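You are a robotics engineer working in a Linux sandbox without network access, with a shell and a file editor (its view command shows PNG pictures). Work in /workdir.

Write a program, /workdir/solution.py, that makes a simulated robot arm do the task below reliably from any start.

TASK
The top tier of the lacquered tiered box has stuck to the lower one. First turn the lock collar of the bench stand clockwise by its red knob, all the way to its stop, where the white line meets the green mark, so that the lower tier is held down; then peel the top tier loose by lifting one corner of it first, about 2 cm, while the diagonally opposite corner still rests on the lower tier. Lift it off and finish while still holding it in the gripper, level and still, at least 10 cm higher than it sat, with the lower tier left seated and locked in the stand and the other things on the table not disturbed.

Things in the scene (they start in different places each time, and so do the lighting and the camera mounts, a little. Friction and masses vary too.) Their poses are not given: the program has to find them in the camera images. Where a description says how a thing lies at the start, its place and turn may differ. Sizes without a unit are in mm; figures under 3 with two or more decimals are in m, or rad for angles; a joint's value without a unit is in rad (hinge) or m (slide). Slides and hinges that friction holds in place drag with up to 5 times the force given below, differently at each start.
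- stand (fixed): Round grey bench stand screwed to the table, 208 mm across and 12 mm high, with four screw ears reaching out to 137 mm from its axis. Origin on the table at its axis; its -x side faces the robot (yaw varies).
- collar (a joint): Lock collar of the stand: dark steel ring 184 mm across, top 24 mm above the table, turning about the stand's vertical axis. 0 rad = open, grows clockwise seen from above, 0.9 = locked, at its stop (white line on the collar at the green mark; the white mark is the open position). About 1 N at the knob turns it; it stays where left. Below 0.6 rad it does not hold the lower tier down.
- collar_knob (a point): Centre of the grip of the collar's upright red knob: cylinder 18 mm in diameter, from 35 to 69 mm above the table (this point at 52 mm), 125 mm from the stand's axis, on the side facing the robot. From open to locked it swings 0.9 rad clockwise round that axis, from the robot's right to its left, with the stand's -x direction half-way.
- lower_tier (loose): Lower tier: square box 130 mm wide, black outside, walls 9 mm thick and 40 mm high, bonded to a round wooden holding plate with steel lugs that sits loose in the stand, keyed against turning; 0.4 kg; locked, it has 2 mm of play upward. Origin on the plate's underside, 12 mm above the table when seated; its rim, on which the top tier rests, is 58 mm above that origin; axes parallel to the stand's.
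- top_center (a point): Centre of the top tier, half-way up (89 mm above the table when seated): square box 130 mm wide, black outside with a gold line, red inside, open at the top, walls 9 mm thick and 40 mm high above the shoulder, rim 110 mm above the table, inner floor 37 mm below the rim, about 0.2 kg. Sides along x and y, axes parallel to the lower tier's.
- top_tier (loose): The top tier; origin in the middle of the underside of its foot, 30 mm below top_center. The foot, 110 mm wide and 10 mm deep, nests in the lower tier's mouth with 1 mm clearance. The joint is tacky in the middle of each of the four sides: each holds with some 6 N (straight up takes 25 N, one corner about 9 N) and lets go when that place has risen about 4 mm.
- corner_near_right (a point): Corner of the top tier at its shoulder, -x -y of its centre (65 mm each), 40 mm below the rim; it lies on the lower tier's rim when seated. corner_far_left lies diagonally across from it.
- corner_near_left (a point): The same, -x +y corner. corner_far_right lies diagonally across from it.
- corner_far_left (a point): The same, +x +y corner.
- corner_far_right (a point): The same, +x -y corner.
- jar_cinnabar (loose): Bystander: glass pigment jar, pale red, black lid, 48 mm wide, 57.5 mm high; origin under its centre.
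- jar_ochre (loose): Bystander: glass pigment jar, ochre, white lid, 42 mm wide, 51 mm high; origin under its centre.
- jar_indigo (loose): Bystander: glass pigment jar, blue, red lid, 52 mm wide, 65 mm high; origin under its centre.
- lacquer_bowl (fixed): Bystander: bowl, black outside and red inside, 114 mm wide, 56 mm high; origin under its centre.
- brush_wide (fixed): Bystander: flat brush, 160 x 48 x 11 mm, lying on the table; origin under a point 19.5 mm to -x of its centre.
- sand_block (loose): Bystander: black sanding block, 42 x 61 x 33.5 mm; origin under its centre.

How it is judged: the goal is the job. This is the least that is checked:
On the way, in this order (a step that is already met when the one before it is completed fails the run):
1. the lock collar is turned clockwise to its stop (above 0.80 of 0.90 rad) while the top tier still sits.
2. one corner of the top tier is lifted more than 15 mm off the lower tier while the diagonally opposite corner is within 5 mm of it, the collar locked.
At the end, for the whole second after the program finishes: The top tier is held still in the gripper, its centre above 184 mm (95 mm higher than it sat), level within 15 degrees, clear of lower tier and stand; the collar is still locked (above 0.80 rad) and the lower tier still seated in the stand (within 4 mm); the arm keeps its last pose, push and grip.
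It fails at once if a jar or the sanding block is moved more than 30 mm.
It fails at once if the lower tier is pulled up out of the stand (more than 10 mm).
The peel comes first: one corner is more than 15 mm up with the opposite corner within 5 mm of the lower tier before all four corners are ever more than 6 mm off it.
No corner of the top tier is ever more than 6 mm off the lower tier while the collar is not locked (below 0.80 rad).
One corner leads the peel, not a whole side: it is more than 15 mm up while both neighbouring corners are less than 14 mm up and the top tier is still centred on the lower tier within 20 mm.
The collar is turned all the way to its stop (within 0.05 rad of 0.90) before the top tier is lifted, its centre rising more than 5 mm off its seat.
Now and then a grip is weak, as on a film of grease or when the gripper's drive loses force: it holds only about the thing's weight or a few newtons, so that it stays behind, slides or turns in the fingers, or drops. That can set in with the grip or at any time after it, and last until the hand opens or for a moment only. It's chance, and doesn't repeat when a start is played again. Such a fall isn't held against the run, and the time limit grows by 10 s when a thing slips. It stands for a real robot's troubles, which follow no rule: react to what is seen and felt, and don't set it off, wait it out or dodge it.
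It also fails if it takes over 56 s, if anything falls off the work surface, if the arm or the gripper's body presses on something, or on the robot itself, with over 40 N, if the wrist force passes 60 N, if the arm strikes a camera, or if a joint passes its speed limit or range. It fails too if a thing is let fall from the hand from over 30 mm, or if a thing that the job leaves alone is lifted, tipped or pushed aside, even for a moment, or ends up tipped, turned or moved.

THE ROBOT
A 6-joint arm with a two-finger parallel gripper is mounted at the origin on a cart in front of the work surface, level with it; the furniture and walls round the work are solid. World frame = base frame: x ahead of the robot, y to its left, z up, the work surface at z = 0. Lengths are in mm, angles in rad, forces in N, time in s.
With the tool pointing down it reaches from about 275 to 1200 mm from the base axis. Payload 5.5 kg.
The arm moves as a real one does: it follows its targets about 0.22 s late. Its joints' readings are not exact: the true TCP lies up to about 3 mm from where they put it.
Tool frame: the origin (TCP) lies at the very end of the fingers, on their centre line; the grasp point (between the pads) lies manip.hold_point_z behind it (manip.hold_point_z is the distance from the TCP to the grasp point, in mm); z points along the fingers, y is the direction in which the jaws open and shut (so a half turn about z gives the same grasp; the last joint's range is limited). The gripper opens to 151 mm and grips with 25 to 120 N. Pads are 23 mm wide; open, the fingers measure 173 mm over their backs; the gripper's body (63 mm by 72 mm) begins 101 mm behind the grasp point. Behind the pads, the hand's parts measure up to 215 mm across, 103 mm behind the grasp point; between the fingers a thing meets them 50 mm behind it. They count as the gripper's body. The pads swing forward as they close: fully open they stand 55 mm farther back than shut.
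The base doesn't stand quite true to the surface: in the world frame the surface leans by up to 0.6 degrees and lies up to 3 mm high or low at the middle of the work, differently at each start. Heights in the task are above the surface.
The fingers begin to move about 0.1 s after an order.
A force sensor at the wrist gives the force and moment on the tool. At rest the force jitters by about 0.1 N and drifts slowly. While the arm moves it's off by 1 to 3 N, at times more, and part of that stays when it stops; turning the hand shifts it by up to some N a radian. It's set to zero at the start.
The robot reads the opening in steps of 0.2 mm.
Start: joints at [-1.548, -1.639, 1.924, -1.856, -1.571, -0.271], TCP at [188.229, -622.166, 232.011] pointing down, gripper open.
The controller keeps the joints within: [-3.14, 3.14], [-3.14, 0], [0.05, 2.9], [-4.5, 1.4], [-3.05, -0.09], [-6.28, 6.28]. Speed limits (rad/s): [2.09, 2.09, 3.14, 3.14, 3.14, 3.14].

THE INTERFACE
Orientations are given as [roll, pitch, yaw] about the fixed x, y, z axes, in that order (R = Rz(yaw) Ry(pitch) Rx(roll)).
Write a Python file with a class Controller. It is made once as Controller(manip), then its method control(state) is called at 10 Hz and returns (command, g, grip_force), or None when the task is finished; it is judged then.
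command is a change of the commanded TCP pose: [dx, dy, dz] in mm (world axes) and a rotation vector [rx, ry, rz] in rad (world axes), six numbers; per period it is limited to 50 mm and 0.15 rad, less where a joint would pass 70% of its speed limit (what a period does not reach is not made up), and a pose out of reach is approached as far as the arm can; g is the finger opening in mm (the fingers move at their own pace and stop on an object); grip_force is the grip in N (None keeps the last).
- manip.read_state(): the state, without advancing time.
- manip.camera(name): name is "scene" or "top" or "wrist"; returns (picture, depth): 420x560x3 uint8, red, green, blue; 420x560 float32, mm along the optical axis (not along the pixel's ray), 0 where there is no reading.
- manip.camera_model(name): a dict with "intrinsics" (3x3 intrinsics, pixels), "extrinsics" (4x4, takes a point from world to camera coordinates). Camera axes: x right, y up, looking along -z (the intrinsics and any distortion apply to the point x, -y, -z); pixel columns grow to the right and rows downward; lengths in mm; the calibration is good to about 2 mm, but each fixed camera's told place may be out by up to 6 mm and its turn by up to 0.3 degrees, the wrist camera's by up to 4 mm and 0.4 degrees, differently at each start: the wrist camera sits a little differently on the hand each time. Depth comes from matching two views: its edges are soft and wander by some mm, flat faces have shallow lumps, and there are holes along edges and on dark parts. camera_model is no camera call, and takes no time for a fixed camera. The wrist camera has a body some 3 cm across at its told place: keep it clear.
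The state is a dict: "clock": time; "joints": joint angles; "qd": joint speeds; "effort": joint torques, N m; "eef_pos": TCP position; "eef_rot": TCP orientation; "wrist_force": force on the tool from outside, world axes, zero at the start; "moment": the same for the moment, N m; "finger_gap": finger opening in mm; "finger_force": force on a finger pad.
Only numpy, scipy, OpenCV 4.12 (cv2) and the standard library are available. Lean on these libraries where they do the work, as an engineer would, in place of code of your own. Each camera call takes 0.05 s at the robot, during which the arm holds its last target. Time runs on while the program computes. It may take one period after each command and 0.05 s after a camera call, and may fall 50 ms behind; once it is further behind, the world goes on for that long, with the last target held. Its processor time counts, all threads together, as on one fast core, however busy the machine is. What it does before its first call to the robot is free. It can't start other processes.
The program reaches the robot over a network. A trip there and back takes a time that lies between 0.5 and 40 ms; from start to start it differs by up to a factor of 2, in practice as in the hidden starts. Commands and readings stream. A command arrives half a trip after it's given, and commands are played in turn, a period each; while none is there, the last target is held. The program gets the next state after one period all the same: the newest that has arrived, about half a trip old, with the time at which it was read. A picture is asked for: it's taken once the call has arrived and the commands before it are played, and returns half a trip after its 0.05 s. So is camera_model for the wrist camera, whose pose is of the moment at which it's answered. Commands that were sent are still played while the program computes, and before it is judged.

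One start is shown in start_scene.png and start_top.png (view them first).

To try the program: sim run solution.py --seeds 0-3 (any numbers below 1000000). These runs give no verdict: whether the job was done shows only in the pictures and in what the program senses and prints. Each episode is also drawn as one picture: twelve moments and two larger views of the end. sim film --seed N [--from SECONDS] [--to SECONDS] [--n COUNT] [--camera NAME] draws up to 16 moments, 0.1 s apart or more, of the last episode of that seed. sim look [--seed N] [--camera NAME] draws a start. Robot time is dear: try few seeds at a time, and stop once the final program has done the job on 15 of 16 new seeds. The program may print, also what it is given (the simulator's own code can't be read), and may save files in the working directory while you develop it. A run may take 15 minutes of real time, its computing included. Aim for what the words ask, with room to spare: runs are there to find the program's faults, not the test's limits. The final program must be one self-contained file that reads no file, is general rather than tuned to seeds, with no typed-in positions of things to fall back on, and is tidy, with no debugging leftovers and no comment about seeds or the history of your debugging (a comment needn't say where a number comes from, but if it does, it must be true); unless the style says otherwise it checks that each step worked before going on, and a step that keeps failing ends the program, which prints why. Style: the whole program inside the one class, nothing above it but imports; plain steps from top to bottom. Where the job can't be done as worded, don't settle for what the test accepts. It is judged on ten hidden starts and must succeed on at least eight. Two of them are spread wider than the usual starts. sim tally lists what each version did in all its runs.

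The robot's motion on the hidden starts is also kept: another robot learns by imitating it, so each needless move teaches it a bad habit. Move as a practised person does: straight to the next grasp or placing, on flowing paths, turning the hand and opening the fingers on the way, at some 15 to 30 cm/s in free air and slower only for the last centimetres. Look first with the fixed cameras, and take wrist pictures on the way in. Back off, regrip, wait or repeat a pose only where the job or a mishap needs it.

View /workdir/start_scene.png

View /workdir/start_top.png

```bash
cd /workdir; ls -la; sim --help; sim run --help; sim film --help; sim look --help; nproc; python3 -c "import matplotlib; print(1)"
```

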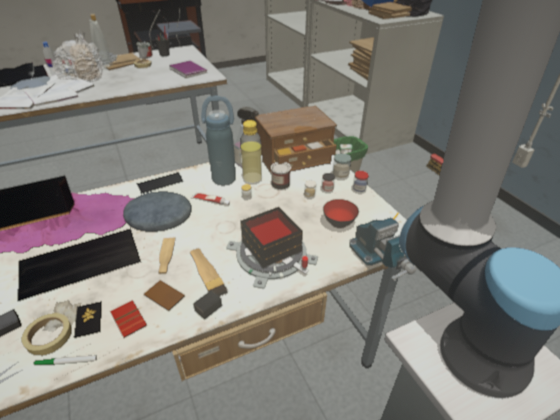

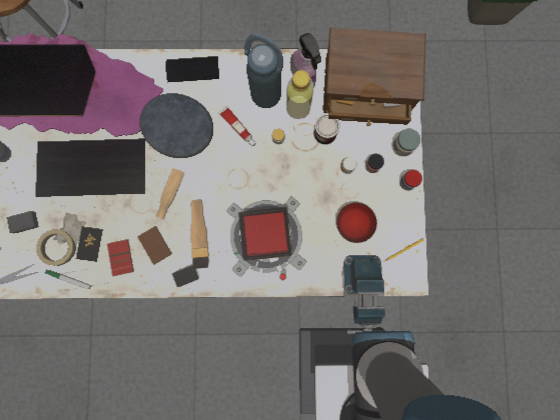

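```text
total 592
drwxr-xr-x  3 agent agent   4096 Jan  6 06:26 .
drwxr-xr-x 23 root  root    4096 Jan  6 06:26 ..
drwxr-xr-x  2 agent agent   4096 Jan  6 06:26 pics
-rw-r--r--  1 agent agent 279192 Jan  1  1970 start_scene.png
-rw-r--r--  1 agent agent 308776 Jan  1  1970 start_top.png
usage: sim [-h] {run,look,film,tally} ...

positional arguments:
  {run,look,film,tally}

options:
  -h, --help            show this help message and exit
usage: sim run [-h] [--seeds SEEDS] [--film] program

positional arguments:
  program

options:
  -h, --help     show this help message and exit
  --seeds SEEDS
  --film
usage: sim film [-h] [--seed SEED] [--from START] [--to STOP] [--n N]
                [--camera CAMERA]

options:
  -h, --help       show this help message and exit
  --seed SEED
  --from START
  --to STOP
  --n N
  --camera CAMERA
usage: sim look [-h] [--seed SEED] [--camera CAMERA]

options:
  -h, --help       show this help message and exit
  --seed SEED
  --camera CAMERA
4
Traceback (most recent call last):
  File "<string>", line 1, in <module>
    import matplotlib; print(1)
    ^^^^^^^^^^^^^^^^^
ModuleNotFoundError: No module named 'matplotlib'
```

```bash
cd /workdir; mkdir -p data; cat > probe.py <<'E'
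import numpy as np, pickle, time, os
class Controller:
    def __init__(s, m):
        s.m=m
    def control(s, st):
        d={'st':st,'hp':s.m.hold_point_z}
        for c in ('scene','top','wrist'):
            d[c]=(s.m.camera(c), s.m.camera_model(c))
        print(st, s.m.hold_point_z, [a for a in dir(s.m) if a[0]!='_'])
        for c in ('scene','top','wrist'): print(c,d[c][1])
        n=len([f for f in os.listdir('/workdir/data') if f.startswith('p')])
        pickle.dump(d,open('/workdir/data/p%d_%d.pkl'%(n,os.getpid()),'wb'))
        return None
E
sim run probe.py --seeds 0-0; ls data pics
```

```text
seed 0: ran (1.55 s)
  peaks (forces smoothed over 0.04 s; joint_speed as a share of its limit): {'wrist_N': 0.06, 'joint_speed': 0.0}
  printed:
    {'clock': 0.0, 'joints': array([-1.54800724, -1.6387038 ,  1.9242137 , -1.85629729, -1.570801  ,
           -0.27101876]), 'qd': array([ 0.00065714, -0.00013161, -0.00109742, -0.00068397, -0.00046662,
           -0.0002477 ]), 'effort': array([-1.72048478e-01, -3.95245576e+01, -4.73111289e+01, -4.56155274e+00,
           -1.21095713e-02,  2.82953412e-03]), 'eef_pos': array([ 188.22419904, -622.15846523,  232.00377441]), 'eef_rot': array([ 3.14159054e+00,  9.86899619e-06, -1.27698849e+00]), 'wrist_force': array([0., 0., 0.]), 'moment': array([-6.73817462e-05, -9.48082696e-04,  5.73505083e-04]), 'finger_force': 0.0, 'finger_gap': 150.72} 18.0 ['Unreachable', 'camera', 'camera_model', 'hold_point_z', 'read_state']
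    scene {'intrinsics': array([[384.39642266,   0.        , 278.59336319],
           [  0.        , 384.39642266, 218.15928606],
           [  0.        ,   0.        ,   1.        ]]), 'extrinsics': array([[-4.73365732e-01, -8.80425932e-01, -2.78399336e-02,
             4.57002137e+02],
           [ 5.46770607e-01, -3.18460010e-01,  7.74354651e-01,
            -2.89072292e+02],
           [-6.90627821e-01,  3.51330899e-01,  6.32139076e-01,
            -8.55803617e+02],
           [ 0.00000000e+00,  0.00000000e+00,  0.00000000e+00,
             1.00000000e+00]])}
    top {'intrinsics': array([[478.41893639,   0.        , 287.87686067],
           [  0.        , 478.41893639, 207.61536712],
           [  0.        ,   0.        ,   1.        ]]), 'extrinsics': array([[ 2.65109154e-03, -9.99989909e-01, -3.62678944e-03,
             2.54354203e+02],
           [ 9.92758514e-01,  2.19631278e-03,  1.20107077e-01,
            -5.84249652e+02],
           [-1.20097900e-01, -3.91894095e-03,  9.92754318e-01,
            -1.32794940e+03],
           [ 0.00000000e+00,  0.00000000e+00,  0.00000000e+00,
             1.00000000e+00]])}
    wrist {'intrinsics': array([[437.70755457,   0.        , 274.07380741],
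           [  0.        , 437.70755457, 206.79089673],
           [  0.        ,   0.        ,   1.        ]]), 'extrinsics': array([[-9.57210900e-01, -2.89390235e-01, -7.64674276e-04,
            -7.68072063e+00],
           [ 2.72367179e-01, -9.00004833e-01, -3.40304892e-01,
            -5.42017472e+02],
           [ 9.77927022e-02, -3.25951824e-01,  9.40314839e-01,
            -6.80708579e+02],
           [ 0.00000000e+00,  0.00000000e+00,  0.00000000e+00,
             1.00000000e+00]])}
1 run
data:
p0_862.pkl

pics:
```

```bash
cd /workdir; sim run probe.py --seeds 1-7 | grep -E "^seed"; ls data pics; cat > view.py <<'E'
import pickle,glob,numpy as np,cv2
from scipy.spatial.transform import Rotation as R
fs=sorted(glob.glob('data/p*.pkl'))
rows=[]
for f in fs:
    d=pickle.load(open(f,'rb'))
    (im,dp),m=d['top']
    rows.append(im[:,:,::-1])
    for c in ('scene','top','wrist'):
        T=np.linalg.inv(d[c][1]['extrinsics']); print(f,c,T[:3,3].round(0), d[c][1]['intrinsics'][0,0].round(0))
    Rt=R.from_euler('xyz',d['st']['eef_rot']).as_matrix()
    print(Rt.T@(T[:3,3]-d['st']['eef_pos']), (Rt.T@T[:3,:3]).round(2).tolist())
cv2.imwrite('v.png',np.vstack([np.hstack(rows[i:i+3]) for i in (0,3)]+[np.hstack(rows[6:8]+[d['wrist'][0][0][:,:,::-1]])]))
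E
python3 view.py
```

View /workdir/v.png

```text
seed 1: ran (1.52 s)
seed 2: ran (1.54 s)
seed 3: ran (1.52 s)
seed 4: ran (1.57 s)
seed 5: ran (1.52 s)
seed 6: ran (1.57 s)
seed 7: ran (1.56 s)
data:
p0_862.pkl
p1_897.pkl
p2_898.pkl
p3_892.pkl
p4_899.pkl
p5_927.pkl
p6_930.pkl
p7_933.pkl

pics:
data/p0_862.pkl scene [-217.  611.  778.] 384.0
data/p0_862.pkl top [ 420.  250. 1389.] 478.0
data/p0_862.pkl wrist [ 207. -712.  456.] 438.0
[  91.30446168    8.17317342 -223.62041683] [[-0.0, 0.94, 0.34], [1.0, -0.0, 0.0], [0.0, 0.34, -0.94]]
data/p1_897.pkl scene [-223.  610.  782.] 384.0
data/p1_897.pkl top [ 403.  230. 1410.] 478.0
data/p1_897.pkl wrist [ 207. -712.  456.] 438.0
[  91.30475967    8.19155465 -223.61434231] [[-0.0, 0.94, 0.34], [1.0, -0.0, 0.0], [0.0, 0.34, -0.94]]
data/p2_898.pkl scene [-220.  624.  776.] 384.0
data/p2_898.pkl top [ 407.  235. 1402.] 478.0
data/p2_898.pkl wrist [ 207. -712.  456.] 438.0
[  91.29792441    8.18370808 -223.60993142] [[-0.0, 0.94, 0.34], [1.0, -0.0, 0.0], [0.0, 0.34, -0.94]]
data/p3_892.pkl scene [-194.  634.  781.] 384.0
data/p3_892.pkl top [ 431.  248. 1383.] 478.0
data/p3_892.pkl wrist [ 207. -712.  456.] 438.0
[  91.29635057    8.17700038 -223.61077211] [[-0.0, 0.94, 0.34], [1.0, -0.0, 0.0], [0.0, 0.34, -0.94]]
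data/p4_899.pkl scene [-201.  639.  804.] 384.0
data/p4_899.pkl top [ 430.  248. 1383.] 478.0
data/p4_899.pkl wrist [ 207. -712.  456.] 438.0
[  91.29767035    8.17825496 -223.6159505 ] [[-0.0, 0.94, 0.34], [1.0, -0.0, 0.0], [0.0, 0.34, -0.94]]
data/p5_927.pkl scene [-210.  636.  777.] 384.0
data/p5_927.pkl top [ 396.  234. 1408.] 478.0
data/p5_927.pkl wrist [ 207. -712.  456.] 438.0
[  91.30297499    8.18921573 -223.60352425] [[-0.0, 0.94, 0.34], [1.0, -0.0, 0.0], [0.0, 0.34, -0.94]]
data/p6_930.pkl scene [-193.  642.  807.] 384.0
data/p6_930.pkl top [ 414.  225. 1413.] 478.0
data/p6_930.pkl wrist [ 207. -712.  456.] 438.0
[  91.30057632    8.16831738 -223.60473078] [[-0.0, 0.94, 0.34], [1.0, -0.0, 0.0], [0.0, 0.34, -0.94]]
data/p7_933.pkl scene [-234.  616.  770.] 384.0
data/p7_933.pkl top [ 414.  245. 1380.] 478.0
data/p7_933.pkl wrist [ 207. -712.  456.] 438.0
[  91.29078576    8.17145115 -223.60274515] [[-0.0, 0.94, 0.34], [1.0, -0.0, 0.0], [0.0, 0.34, -0.94]]
```

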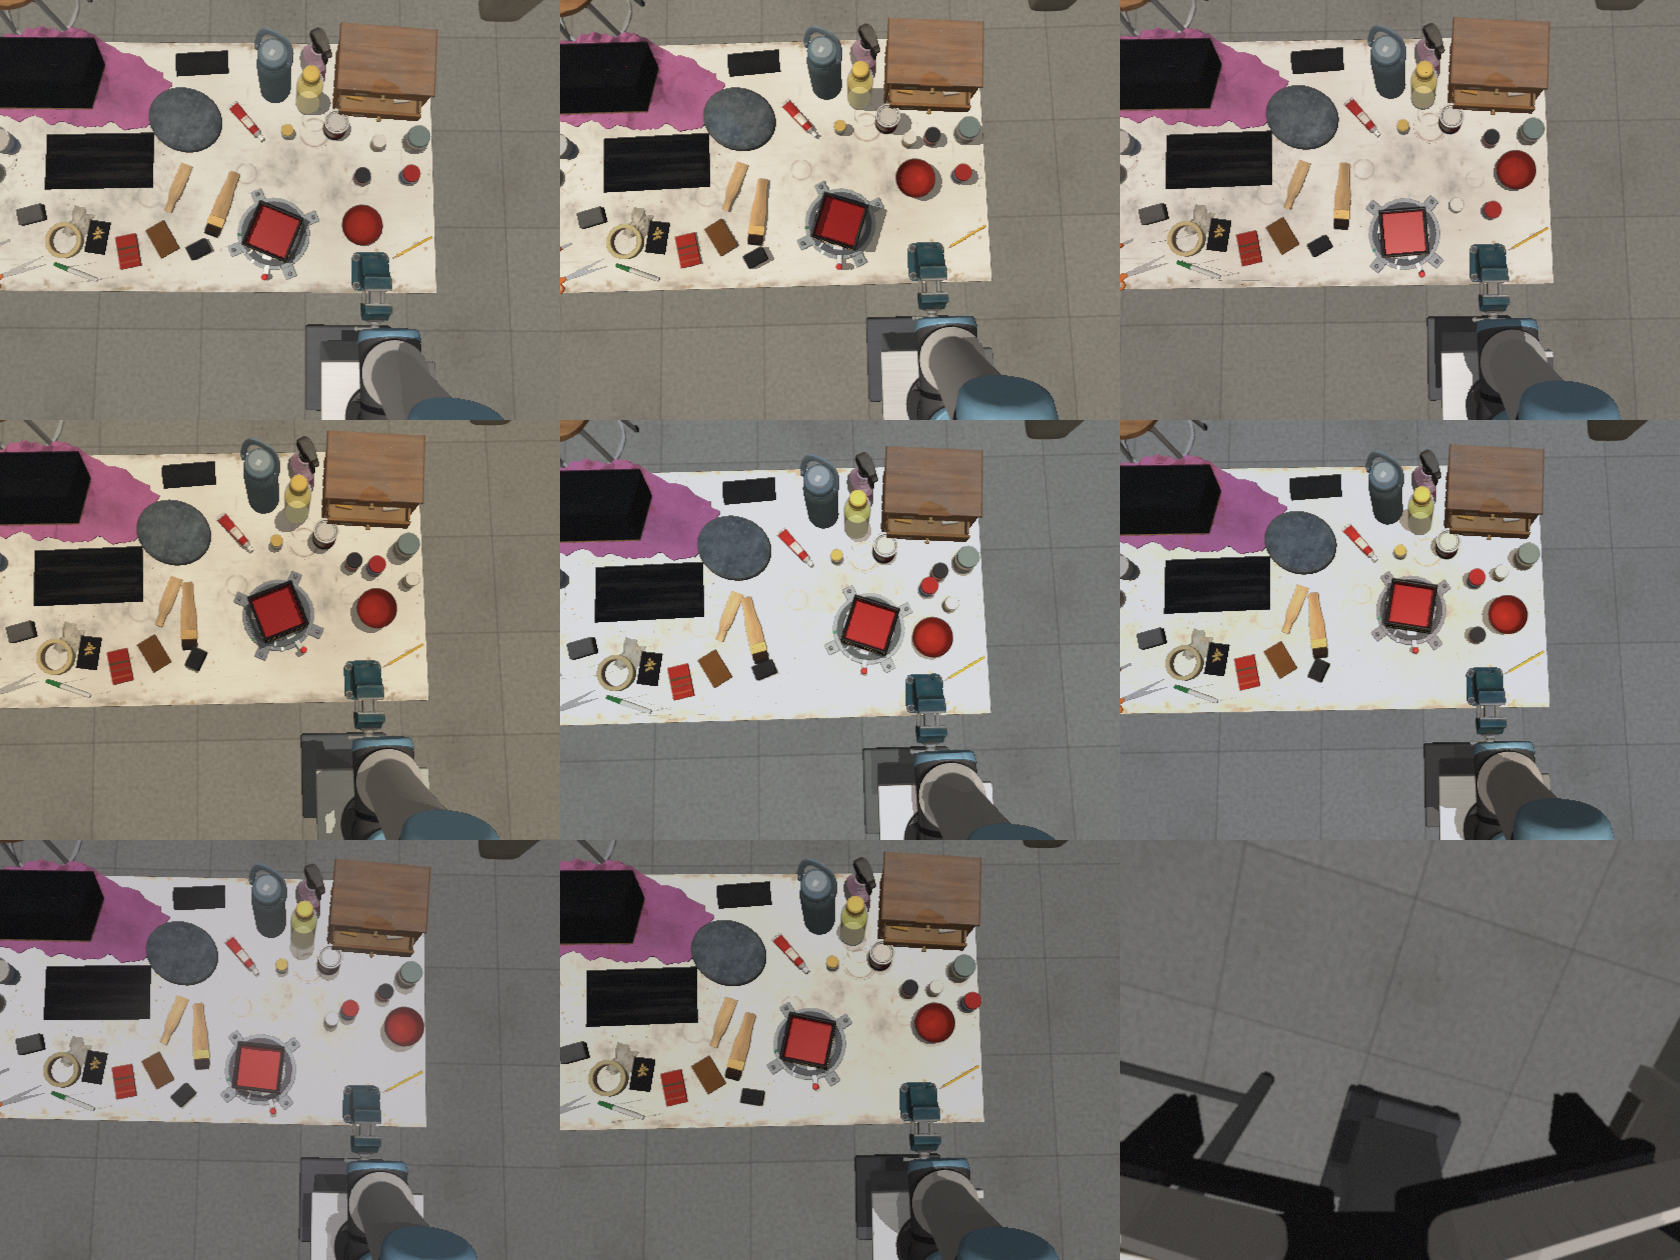

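```bash
cd /workdir; cat > view2.py <<'E'
import pickle,glob,numpy as np,cv2
def cloud(dp,m):
    K=m['intrinsics'];T=np.linalg.inv(m['extrinsics'])
    v,u=np.indices(dp.shape)
    P=np.stack([(u-K[0,2])/K[0,0]*dp,-(v-K[1,2])/K[1,1]*dp,-dp],-1)
    return P@T[:3,:3].T+T[:3,3]
if __name__=='__main__':
  fs=sorted(glob.glob('data/p*.pkl'))
  rows=[]
  for f in fs[:4]:
    d=pickle.load(open(f,'rb'))
    r=[]
    for c in('top','scene'):
        (im,dp),m=d[c]
        P=cloud(dp,m)
        x=m['extrinsics']@[530,300,50,1];K=m['intrinsics']
        u=int(K[0,2]+K[0,0]*x[0]/-x[2]);v=int(K[1,2]-K[0,0]*x[1]/-x[2])
        s=np.s_[v-65:v+65,u-65:u+65]
        h=cv2.applyColorMap(np.clip((P[...,2]+10)*1.9,0,255).astype(np.uint8),cv2.COLORMAP_TURBO);h[dp==0]=0
        r+=[cv2.resize(a,None,fx=3.4,fy=3.4,interpolation=cv2.INTER_NEAREST) for a in (im[s][:,:,::-1],h[s])]
    rows.append(np.hstack(r))
  cv2.imwrite('v.png',np.vstack(rows))
  d=pickle.load(open(fs[0],'rb'));(im,dp),m=d['top'];P=cloud(dp,m)
  h=cv2.applyColorMap(np.clip((P[...,2]+10)*.8,0,255).astype(np.uint8),cv2.COLORMAP_TURBO);h[dp==0]=0
  cv2.imwrite('v2.png',cv2.resize(h,None,fx=2,fy=2))
  for v,u in[(270,370),(300,376),(290,430),(290,250),(70,272)]: print(P[v,u])
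E
python3 view2.py
```

View /workdir/v.png

```text
[408.51840136  36.3107309  103.53998251]
[328.84161034  19.17025674  88.35418813]
[ 350.00391415 -159.09379435  -26.02407446]
[ 419.86056594  250.43067566 1389.42250735]
[906.34117843 295.69517208 240.20898062]
```

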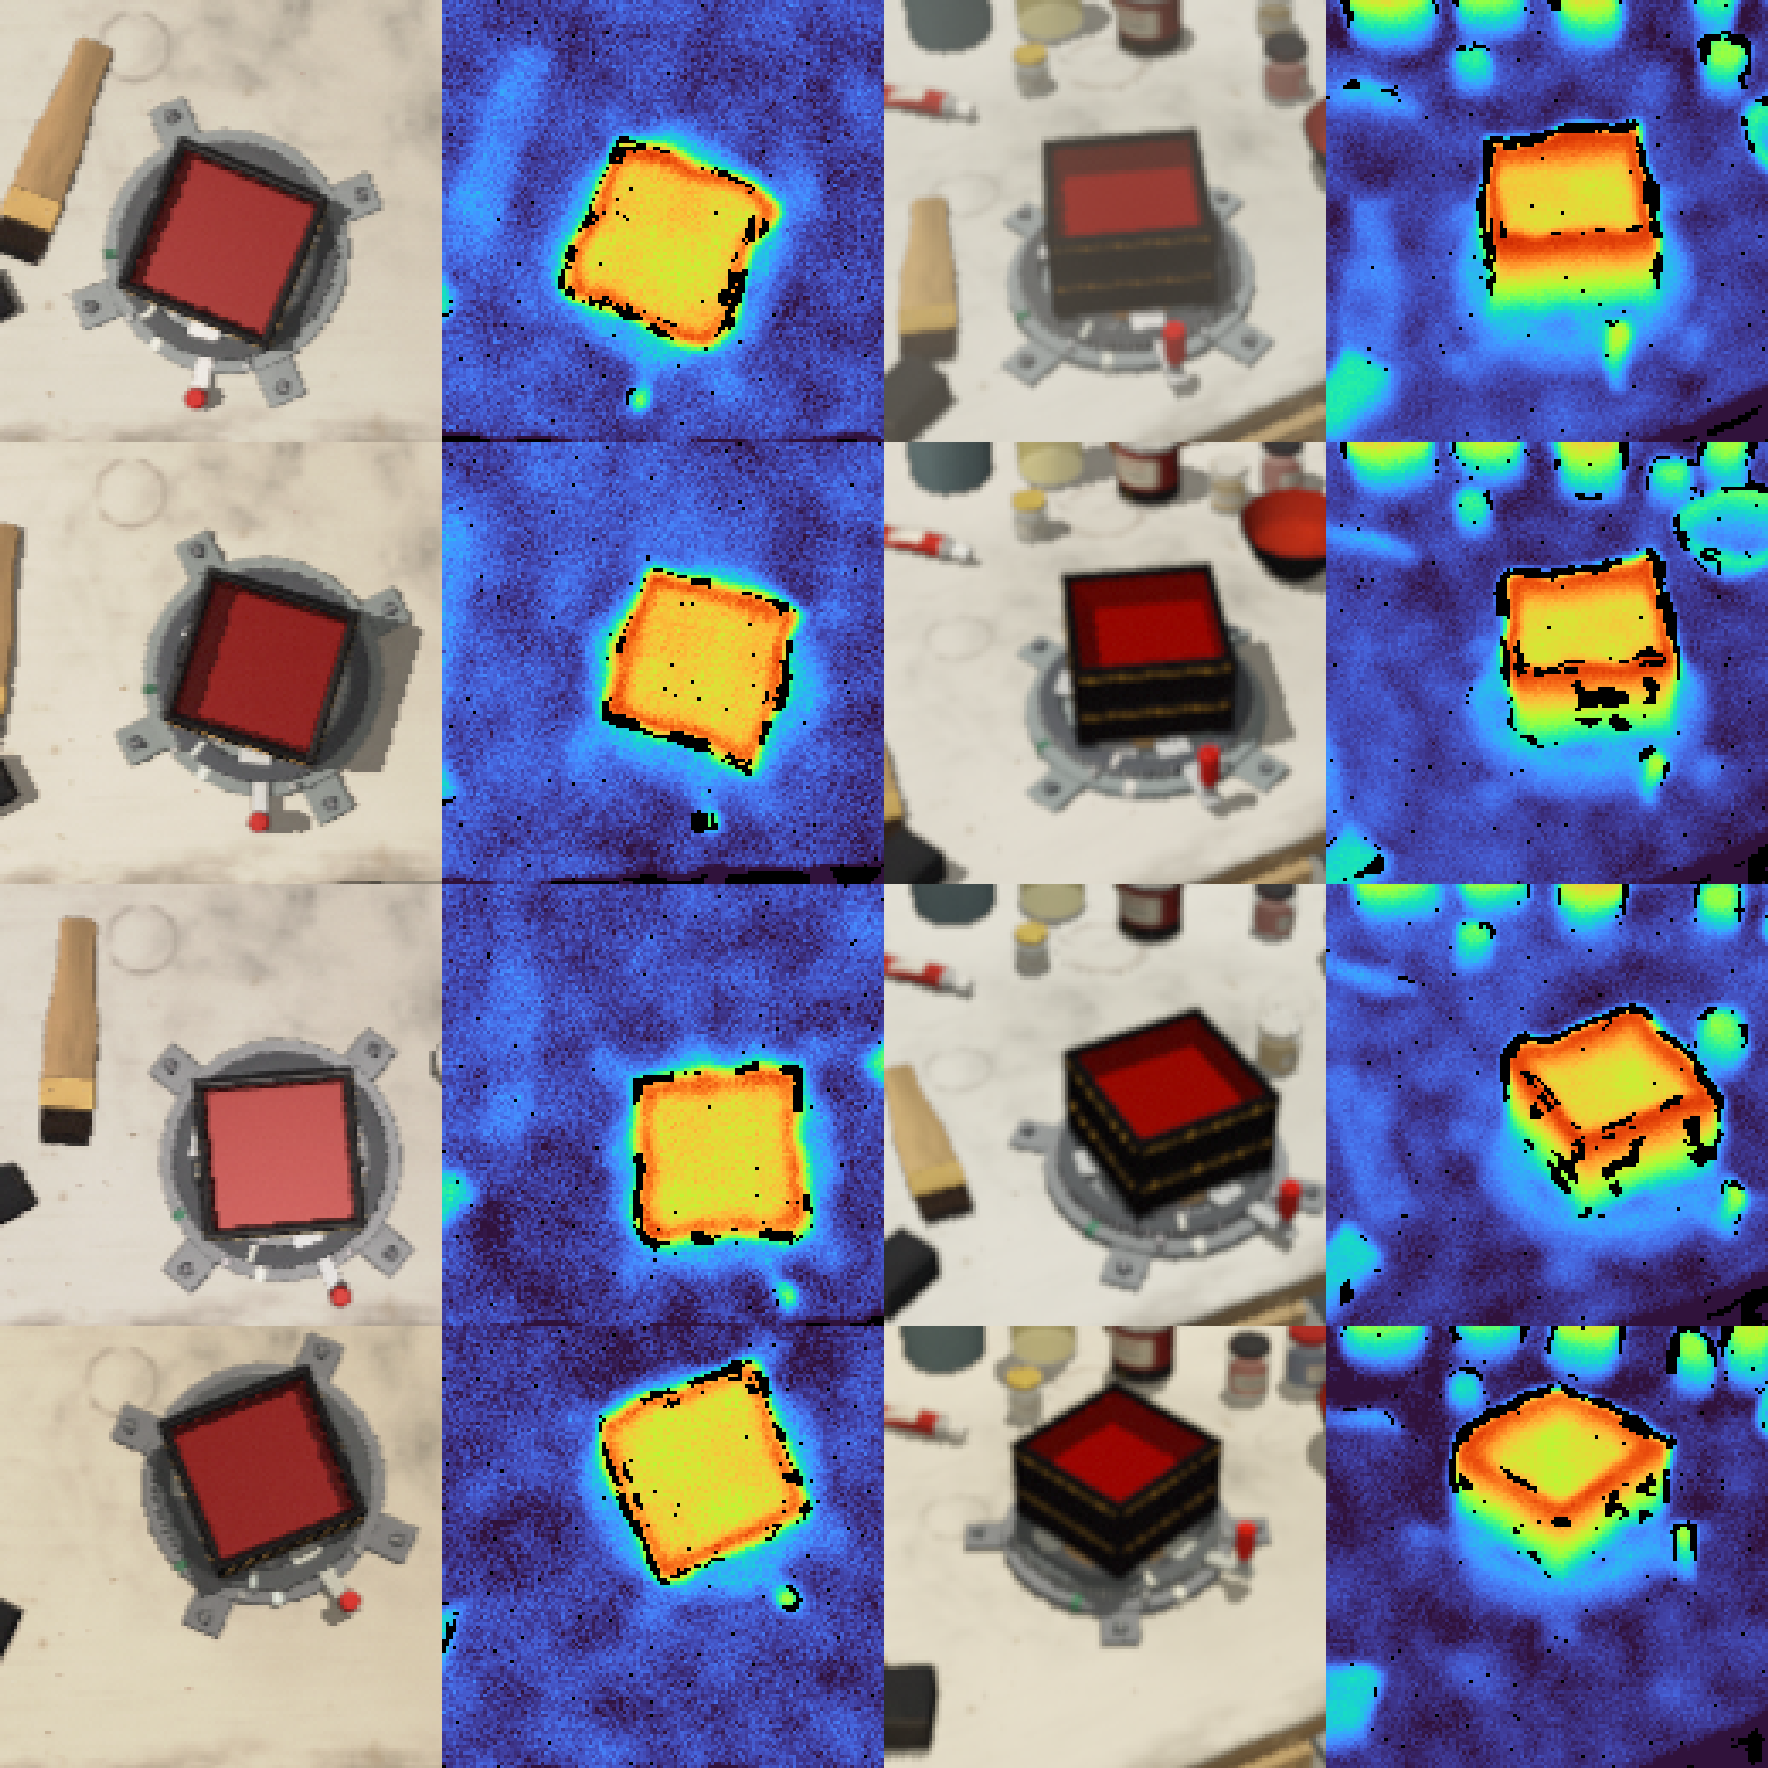

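```bash
cd /workdir; cat > exp1.py <<'E'
import numpy as np, pickle, cv2
from scipy.spatial.transform import Rotation as R
class Controller:
    def __init__(s, m):
        s.m=m; s.gen=s.run(); s.log=[]; s.pics=[]
    def control(s, st):
        s.st=st; s.log.append(st)
        return next(s.gen,None)
    def go(s,p,yaw,g,T):
        p0,r0=s.p.copy(),s.r; r1=R.from_euler('xyz',[np.pi,0,yaw]); w=(r1*r0.inv()).as_rotvec(); n=int(T*10); a=0
        for i in range(1,n+1):
            b=.5-.5*np.cos(np.pi*i/n)
            yield np.r_[(np.array(p)-p0)*(b-a),w*(b-a)],g,25
            a=b
        s.p,s.r=np.array(p,float),r1
    def pic(s,tag):
        t0=s.m.read_state()['clock']
        m0=s.m.camera_model('wrist'); t1=s.m.read_state()['clock']; im=s.m.camera('wrist'); t2=s.m.read_state()['clock']; m=s.m.camera_model('wrist'); st=s.m.read_state()
        print(tag,t0,t1,t2,st['clock'],st['finger_gap'],st['eef_pos']-s.p)
        s.pics.append((tag,im,m,st,m0))
    def run(s):
        s.p=s.st['eef_pos'].copy(); s.r=R.from_euler('xyz',s.st['eef_rot'])
        (im,dp),m=s.m.camera('top'),s.m.camera_model('top')
        f=im.astype(float); red=((f[...,0]-f[...,1:].max(-1))>.4*f[...,0]+5).astype(np.uint8)
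        K=m['intrinsics'];T=np.linalg.inv(m['extrinsics'])
        n,lab,stt,cen=cv2.connectedComponentsWithStats(red)
        k=1+np.argmax(stt[1:,4]); v,u=np.nonzero(lab==k)
        d=np.c_[(u-K[0,2])/K[0,0],-(v-K[1,2])/K[1,1],-np.ones(len(u))]@T[:3,:3].T
        P=T[:3,3]+d*((110-T[2,3])/d[:,2:])
        c,sz,a=cv2.minAreaRect(P[:,:2].astype(np.float32)); yaw=np.radians((a+45)%90-45); print(c,sz,yaw)
        c=np.array(c); ex=np.array([np.cos(yaw),np.sin(yaw)])
        yield from s.go([480,-150,240],-.3,151,2.5)
        yield from s.go([*(c-60*ex),230],yaw+.45,151,2.5)
        s.pic('moving')
        yield from s.go(s.p,yaw+.45,151,1)
        s.pic('still')
        yield from s.go([*c,150],yaw,151,1.5)
        for g in (151,140,130,110,80,50,30,18,0):
            yield from s.go(s.p,yaw,g,1.0)
            s.pic('g%d'%g)
        yield from s.go(s.p,yaw,151,2.0)
        yield from s.go([*c,75],yaw,151,1.5)
        yield from s.go(s.p,yaw,151,.5)
        s.pic('low')
        pickle.dump((s.log,s.pics),open('/workdir/data/e1.pkl','wb'))
E
sim run exp1.py --seeds 0-0; python3 -c "
import pickle,numpy as np,cv2
from view2 import cloud
log,pics=pickle.load(open('data/e1.pkl','rb'))
ims=[p[1][0][:,:,::-1] for p in pics]
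def H(p):
    P=cloud(p[1][1],p[2]);h=cv2.applyColorMap(np.clip((P[...,2]+10)*1.5,0,255).astype(np.uint8),cv2.COLORMAP_TURBO);h[p[1][1]==0]=0;return h
ims=[ims[0],ims[1],H(pics[1]),ims[2],ims[4],H(pics[4]),ims[7],ims[9],ims[10],H(pics[10]),ims[11],H(pics[11])]
cv2.imwrite('v.png',np.vstack([np.hstack(ims[i:i+3]) for i in range(0,12,3)]))
for s in log[::3]: print(round(s['clock'],2),s['eef_pos'].round(1),s['wrist_force'].round(1),s['finger_gap'],s['finger_force'])
"
```

View /workdir/v.png

```text
seed 0: ran (23.45 s)
  peaks (forces smoothed over 0.04 s; joint_speed as a share of its limit): {'wrist_N': 0.8, 'joint_speed': 0.3}
  printed:
    (512.0633544921875, 297.2538146972656) (114.06303405761719, 113.46663665771484) -0.3902397855900905
    moving 5.0667 5.0917 5.1667 5.1917 150.72 [ 0.40419425 -5.75651147  0.18069474]
    still 6.1917 6.225 6.3 6.325 150.72 [ 0.00510518 -0.01224857  0.00334443]
    g151 8.825 8.8583 8.9333 8.9583 150.72 [ 0.00749654 -0.00833132  0.00256273]
    g140 9.9583 9.9833 10.0583 10.0833 139.96800000000002 [ 0.002602   -0.01423479  0.00690443]
    g130 11.0833 11.1083 11.1917 11.2167 129.984 [ 0.0068303  -0.00602636  0.00202828]
    g110 12.2167 12.25 12.325 12.35 110.016 [ 0.0105565  -0.00951102  0.00932182]
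    g80 13.35 13.3833 13.4583 13.4833 80.064 [ 0.01091431 -0.00881667  0.01250038]
    g50 14.4833 14.5083 14.5833 14.6167 49.92 [0.0063452  0.00472809 0.01724285]
    g30 15.6167 15.65 15.725 15.75 29.951999999999998 [-0.00561946  0.00124113  0.00664308]
    g18 16.75 16.7833 16.8583 16.8833 18.048000000000002 [ 0.00292123 -0.00965679  0.00145927]
    g0 17.8833 17.9083 17.9833 18.0083 0.0 [ 0.00539412 -0.00543313  0.00366085]
    low 22.0083 22.0417 22.1167 22.1417 150.72 [ 0.00660327 -0.00606683  0.03694632]
seed 0 drawn, picture: /workdir/pics/film_9_0.png
1 run
0.0 [ 188.2 -622.2  232. ] [0. 0. 0.] 150.72 0.0
0.37 [ 189.9 -619.5  232. ] [-0.7 -0.1  0.2] 150.72 0.0
0.67 [ 204.9 -595.5  232.5] [-0.7 -0.2  0.3] 150.72 0.0
0.97 [ 237.8 -543.3  233.6] [-1.5 -1.1 -0.8] 150.72 0.0
1.27 [ 284.4 -469.3  235. ] [-1.  -0.  -0.1] 150.72 0.0
1.57 [ 338.  -383.6  236.4] [-1.   0.1  0. ] 150.72 0.0
1.87 [ 390.7 -298.3  237.6] [ 0.2 -0.   0. ] 150.72 0.0
2.17 [ 435.1 -225.3  238.8] [-0.8  0.4 -0.4] 150.72 0.0
2.47 [ 465.5 -174.6  239.6] [-0.3  0.8  0.1] 150.72 0.0
2.77 [ 478.1 -152.6  240. ] [-0.   0.4 -0.4] 150.72 0.0
3.07 [ 479.2 -134.8  239.7] [-0.6 -0.5  0.1] 150.72 0.0
3.37 [477.6 -91.4 238.8] [-0.7 -1.5 -0.1] 150.72 0.0
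3.67 [474.9 -23.7 237.4] [-1.1 -0.7 -0.3] 150.72 0.0
3.97 [471.2  59.1 235.6] [-1.  -0.4 -0.4] 150.72 0.0
4.27 [466.9 145.4 233.8] [-0.5 -0.9  0.5] 150.72 0.0
4.57 [462.6 223.3 232.2] [-0.2  0.4 -0.6] 150.72 0.0
4.87 [459.1 282.  230.9] [-0.5 -0.1  0.2] 150.72 0.0
5.29 [456.7 317.5 230.1] [-0.6 -0.2 -0.1] 150.72 0.0
5.59 [456.6 319.9 230. ] [-0.9 -0.3 -0. ] 150.72 0.0
5.89 [456.6 320.1 230. ] [-0.8 -0.4 -0. ] 150.72 0.0
6.19 [456.6 320.1 230. ] [-0.8 -0.4 -0.2] 150.72 0.0
6.62 [457.5 319.7 228.8] [-1.2 -0.2  0.3] 150.72 0.0
6.92 [465.  316.7 218. ] [-1.6  0.   0.8] 150.72 0.0
7.22 [479.6 310.8 197.1] [-0.7  0.   0. ] 150.72 0.0
7.53 [495.9 304.  173.5] [-0.5  0.2 -0.2] 150.72 0.0
7.83 [507.8 299.  156.2] [-0.3  0.2 -0.5] 150.72 0.0
8.12 [511.6 297.4 150.6] [-0.7  0.   0.1] 150.72 0.0
8.43 [512.  297.3 150. ] [-0.7 -0.1  0.1] 150.72 0.0
8.72 [512.1 297.2 150. ] [-0.6 -0.   0.2] 150.72 0.0
9.16 [512.1 297.2 150. ] [-0.6 -0.   0.1] 143.61599999999999 0.0
9.46 [512.1 297.2 150. ] [-0.6 -0.1  0.1] 139.96800000000002 0.0
9.76 [512.1 297.2 150. ] [-0.7 -0.2  0.2] 139.96800000000002 0.0
10.18 [512.1 297.2 150. ] [-0.6 -0.1  0.1] 139.96800000000002 0.0
10.48 [512.1 297.3 150. ] [-0.6 -0.1  0.2] 129.984 0.0
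10.78 [512.1 297.2 150. ] [-0.7 -0.2  0.2] 129.984 0.0
11.08 [512.1 297.2 150. ] [-0.6 -0.2  0.1] 129.984 0.0
11.52 [512.1 297.2 150. ] [-0.7 -0.1  0.2] 110.016 0.0
11.82 [512.1 297.2 150. ] [-0.6 -0.2  0.1] 110.016 0.0
12.12 [512.1 297.2 150. ] [-0.6 -0.1  0.1] 110.016 0.0
12.55 [512.1 297.2 150. ] [-0.5 -0.1 -0.1] 99.648 0.0
12.85 [512.1 297.3 150. ] [-0.6 -0.1  0.2] 80.064 0.0
13.15 [512.1 297.2 150. ] [-0.5 -0.1  0.1] 80.064 0.0
13.58 [512.1 297.2 150. ] [-0.6 -0.   0.2] 80.064 0.0
13.88 [512.1 297.2 150. ] [-0.5 -0.1  0. ] 49.92 0.0
14.18 [512.1 297.2 150. ] [-0.6 -0.1  0.1] 49.92 0.0
14.48 [512.1 297.2 150. ] [-0.6 -0.1  0.2] 49.92 0.0
14.92 [512.1 297.2 150. ] [-0.5 -0.1  0.1] 30.144000000000002 0.0
15.22 [512.1 297.2 150. ] [-0.6 -0.1  0.1] 29.951999999999998 0.0
15.52 [512.1 297.2 150. ] [-0.7 -0.2  0.2] 29.951999999999998 0.0
15.95 [512.1 297.2 150. ] [-0.6 -0.   0.1] 19.776000000000003 0.0
16.25 [512.1 297.2 150. ] [-0.6 -0.1  0.1] 18.048000000000002 0.0
16.55 [512.1 297.3 150. ] [-0.7  0.   0.1] 18.048000000000002 0.0
16.98 [512.1 297.3 150. ] [-0.5 -0.   0.2] 18.048000000000002 0.0
17.28 [512.1 297.2 150. ] [-0.6 -0.   0.2] 0.0 0.0
17.58 [512.1 297.3 150. ] [-0.7 -0.1  0.2] 0.0 0.0
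17.88 [512.1 297.3 150. ] [-0.7 -0.1  0.1] 0.0 0.0
18.31 [512.1 297.2 150. ] [-0.7 -0.2  0.3] 26.304000000000002 0.0
18.61 [512.1 297.2 150. ] [-0.7 -0.2  0.3] 74.304 0.0
18.91 [512.1 297.2 150. ] [-0.7 -0.1  0.5] 122.112 0.0
19.21 [512.1 297.2 150. ] [-0.7 -0.1  0.1] 150.72 0.0
19.51 [512.1 297.3 150. ] [-0.6 -0.2  0.1] 150.72 0.0
19.81 [512.1 297.2 150. ] [-0.5 -0.   0.1] 150.72 0.0
20.11 [512.1 297.2 150. ] [-0.5 -0.2  0.2] 150.72 0.0
20.41 [512.1 297.3 146.8] [-0.6  0.1  0.3] 150.72 0.0
20.71 [512.2 297.3 133. ] [-0.4 -0.1 -0.3] 150.72 0.0
21.01 [512.2 297.3 111.6] [-1.   0.1 -0.1] 150.72 0.0
21.31 [512.1 297.3  90.5] [-1.   0.1 -0.4] 150.72 0.0
21.61 [512.  297.2  77.9] [-0.6  0.2 -0.3] 150.72 0.0
21.91 [512.1 297.2  75.2] [-0.5  0.   0.2] 150.72 0.0
```

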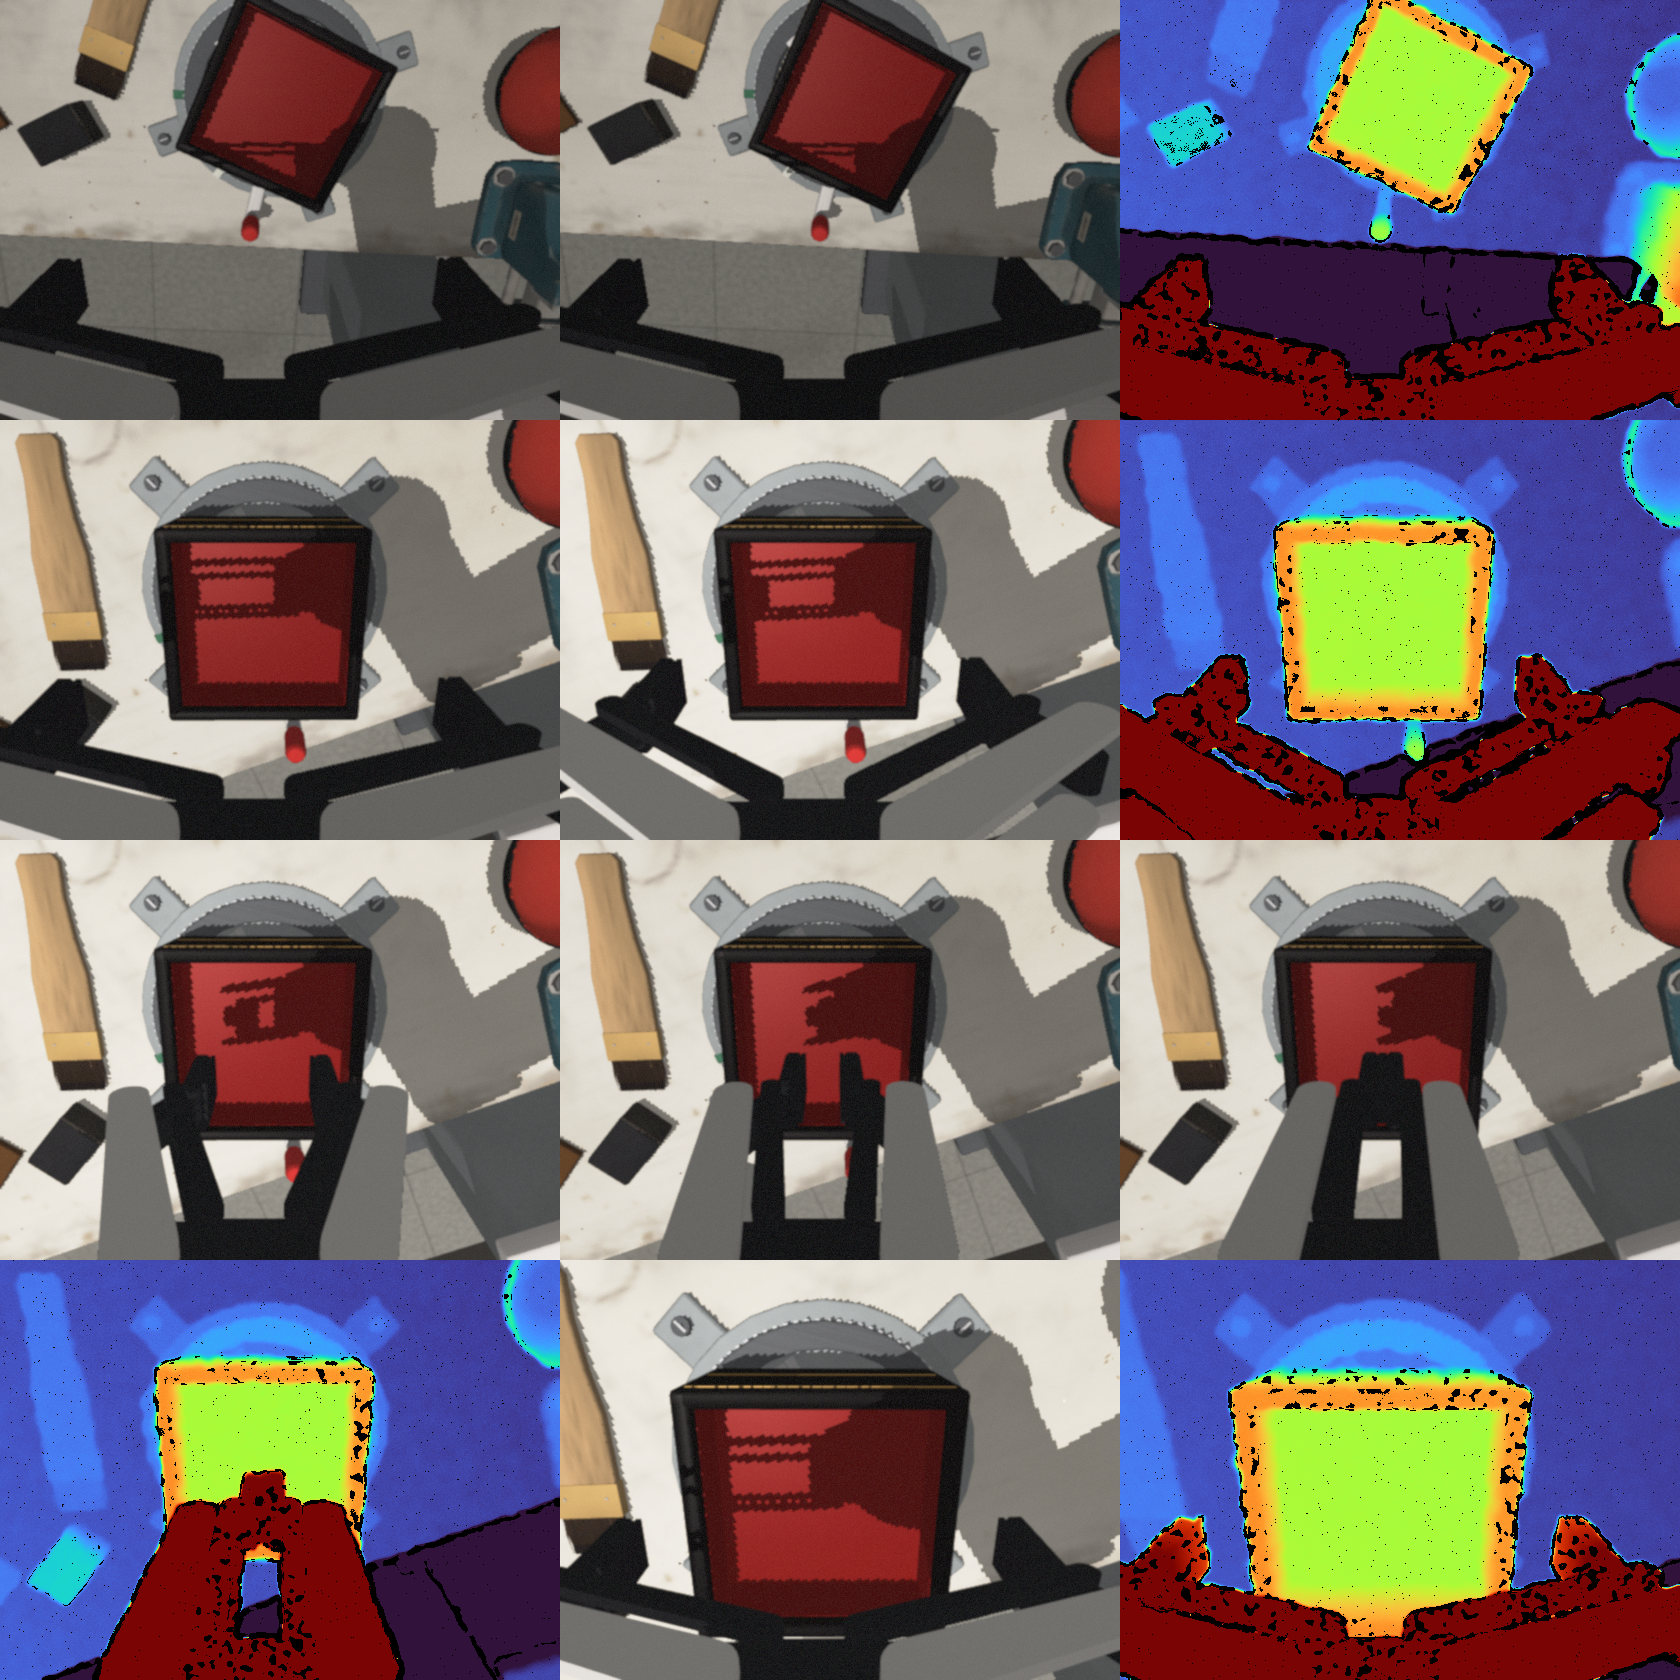

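```bash
cd /workdir; cat > an1.py <<'E'
import pickle,numpy as np,cv2,time
from view2 import cloud
from scipy.spatial.transform import Rotation as R
from scipy.optimize import least_squares
log,pics=pickle.load(open('data/e1.pkl','rb'))
for tag,(im,dp),m,st,m0 in pics:
    Rt=R.from_euler('xyz',st['eef_rot']).as_matrix()
    P=(cloud(dp,m)-st['eef_pos'])@Rt
    if tag[0]=='g':
        g=st['finger_gap']
        s=(dp>0)&(P[...,2]<8)&(P[...,2]>-100)&(np.abs(P[...,0])<25)
        o=[]
        for sg in(1,-1):
            q=P[s&(P[...,1]*sg>g/2-8)&(P[...,1]*sg<g/2+20)]
            zt=np.percentile(q[:,2],99); q2=q[(q[:,2]>zt-15)]
            o+=[zt,np.median(q2[:,0]),np.percentile(q2[:,1]*sg,3)*sg,np.percentile(q2[:,1]*sg,97)*sg]
        print(tag,np.round(o,1),'model',round(np.sqrt(80**2-(g/2+.6)**2)-80,1))
    f=cv2.GaussianBlur(im,(0,0),.8).astype(np.float32); red=((f[...,0]-f[...,1:].max(-1))>.3*f[...,0]+6).astype(np.uint8)
    if tag in('moving','still','g151','g130','low'):
        n,lab,stt,cen=cv2.connectedComponentsWithStats(red);k=1+np.argmax(stt[1:,4]);M=(lab==k).astype(np.uint8)
        c=max(cv2.findContours(M,cv2.RETR_EXTERNAL,cv2.CHAIN_APPROX_NONE)[0],key=len)[:,0]
        K=m['intrinsics'];T=np.linalg.inv(m['extrinsics']);u,v=c.T
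        d=np.c_[(u-K[0,2])/K[0,0],-(v-K[1,2])/K[1,1],-np.ones(len(u))]@T[:3,:3].T
        W=cloud(dp,m); F=W[(cv2.erode(M,np.ones((51,51)))>0)&(dp>0)][::20]
        def res(x):
            Rb=R.from_rotvec(x[3:6]).as_matrix(); o=(T[:3,3]-x[:3])@Rb; dl=d@Rb; q=o+dl*(-o[2]/dl[:,2:])
            return np.r_[np.abs(q[:,:2]).max(1)-x[6], ((F-x[:3])@Rb)[:,2]+37]
        r=least_squares(res,[512,297,110,0,0,-.39,56],loss='cauchy',f_scale=.7)
        print('   ',tag,r.x.round(3).tolist(),np.median(np.abs(r.fun[:len(u)])).round(2),np.std(r.fun[len(u):]).round(2),'table',np.median(W[(dp>0)&(abs(W[...,2])<8)][:,2]).round(1), (np.linalg.inv(m0['extrinsics'])-T)[:3,3].round(1))
im=pics[-1][1][0]
print(im[300,115:145]); 
E
python3 an1.py
```

```text
    moving [506.151, 302.135, 113.45, 0.013, 0.006, -0.392, 55.238] 0.21 0.78 table 3.4 [ 0.4 -6.5  0.1]
    still [506.258, 297.959, 113.537, 0.015, 0.0, -0.395, 55.273] 0.2 0.84 table 3.6 [ 0. -0.  0.]
g151 [-45.1  -2.5  77.5  94.  -36.1  -5.7 -77.6 -94.6] model -54.9
    g151 [507.558, 297.823, 113.878, 0.013, 0.008, -0.393, 54.843] 0.11 0.67 table 2.7 [-0.  0.  0.]
g140 [-32.7  -3.   72.7  88.4 -33.8  -1.8 -68.1 -87. ] model -42.3
g130 [-19.7  -6.2  68.3  84.3 -30.1   1.8 -62.8 -79.7] model -34.2
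    g130 [507.538, 297.824, 113.862, 0.014, 0.006, -0.394, 54.928] 0.12 0.73 table 2.6 [-0.  0. -0.]
g110 [-11.4  -4.   58.1  71.5 -15.   -0.3 -53.8 -72. ] model -22.5
g80 [ -6.6  -2.   42.5  58.3  -6.2  -0.1 -38.2 -55.7] model -11.1
g50 [ -5.8   5.8  27.1  37.4  -3.6   1.1 -23.2 -42.3] model -4.2
g30 [ -2.1   6.9  16.9  30.   -3.3   3.9 -12.6 -30.7] model -1.5
g18 [ -0.4   5.5  11.1  24.8  -3.5   4.3  -7.1 -23.7] model -0.6
g0 [ -2.6   8.1  -7.1  13.6  -3.3   8.    7.5 -13.1] model -0.0
    low [508.472, 296.766, 113.81, 0.013, 0.004, -0.396, 54.126] 0.18 0.79 table 2.0 [-0. -0.  0.]
[[240 237 229]
 [239 236 229]
 [239 237 229]
 [240 237 230]
 [239 236 229]
 [239 236 229]
 [239 236 229]
 [238 235 228]
 [228 224 216]
 [198 194 185]
 [159 159 153]
 [146 147 146]
 [146 149 148]
 [135 137 136]
 [103 103 104]
 [ 53  54  56]
 [ 28  30  28]
 [ 32  28  31]
 [ 28  22  24]
 [ 33  26  26]
 [ 38  38  37]
 [ 41  39  40]
 [ 41  42  42]
 [ 42  36  38]
 [ 41  39  40]
 [ 40  32  35]
 [ 40  37  36]
 [ 40  35  32]
 [ 37  39  37]
 [ 20  19  17]]
```

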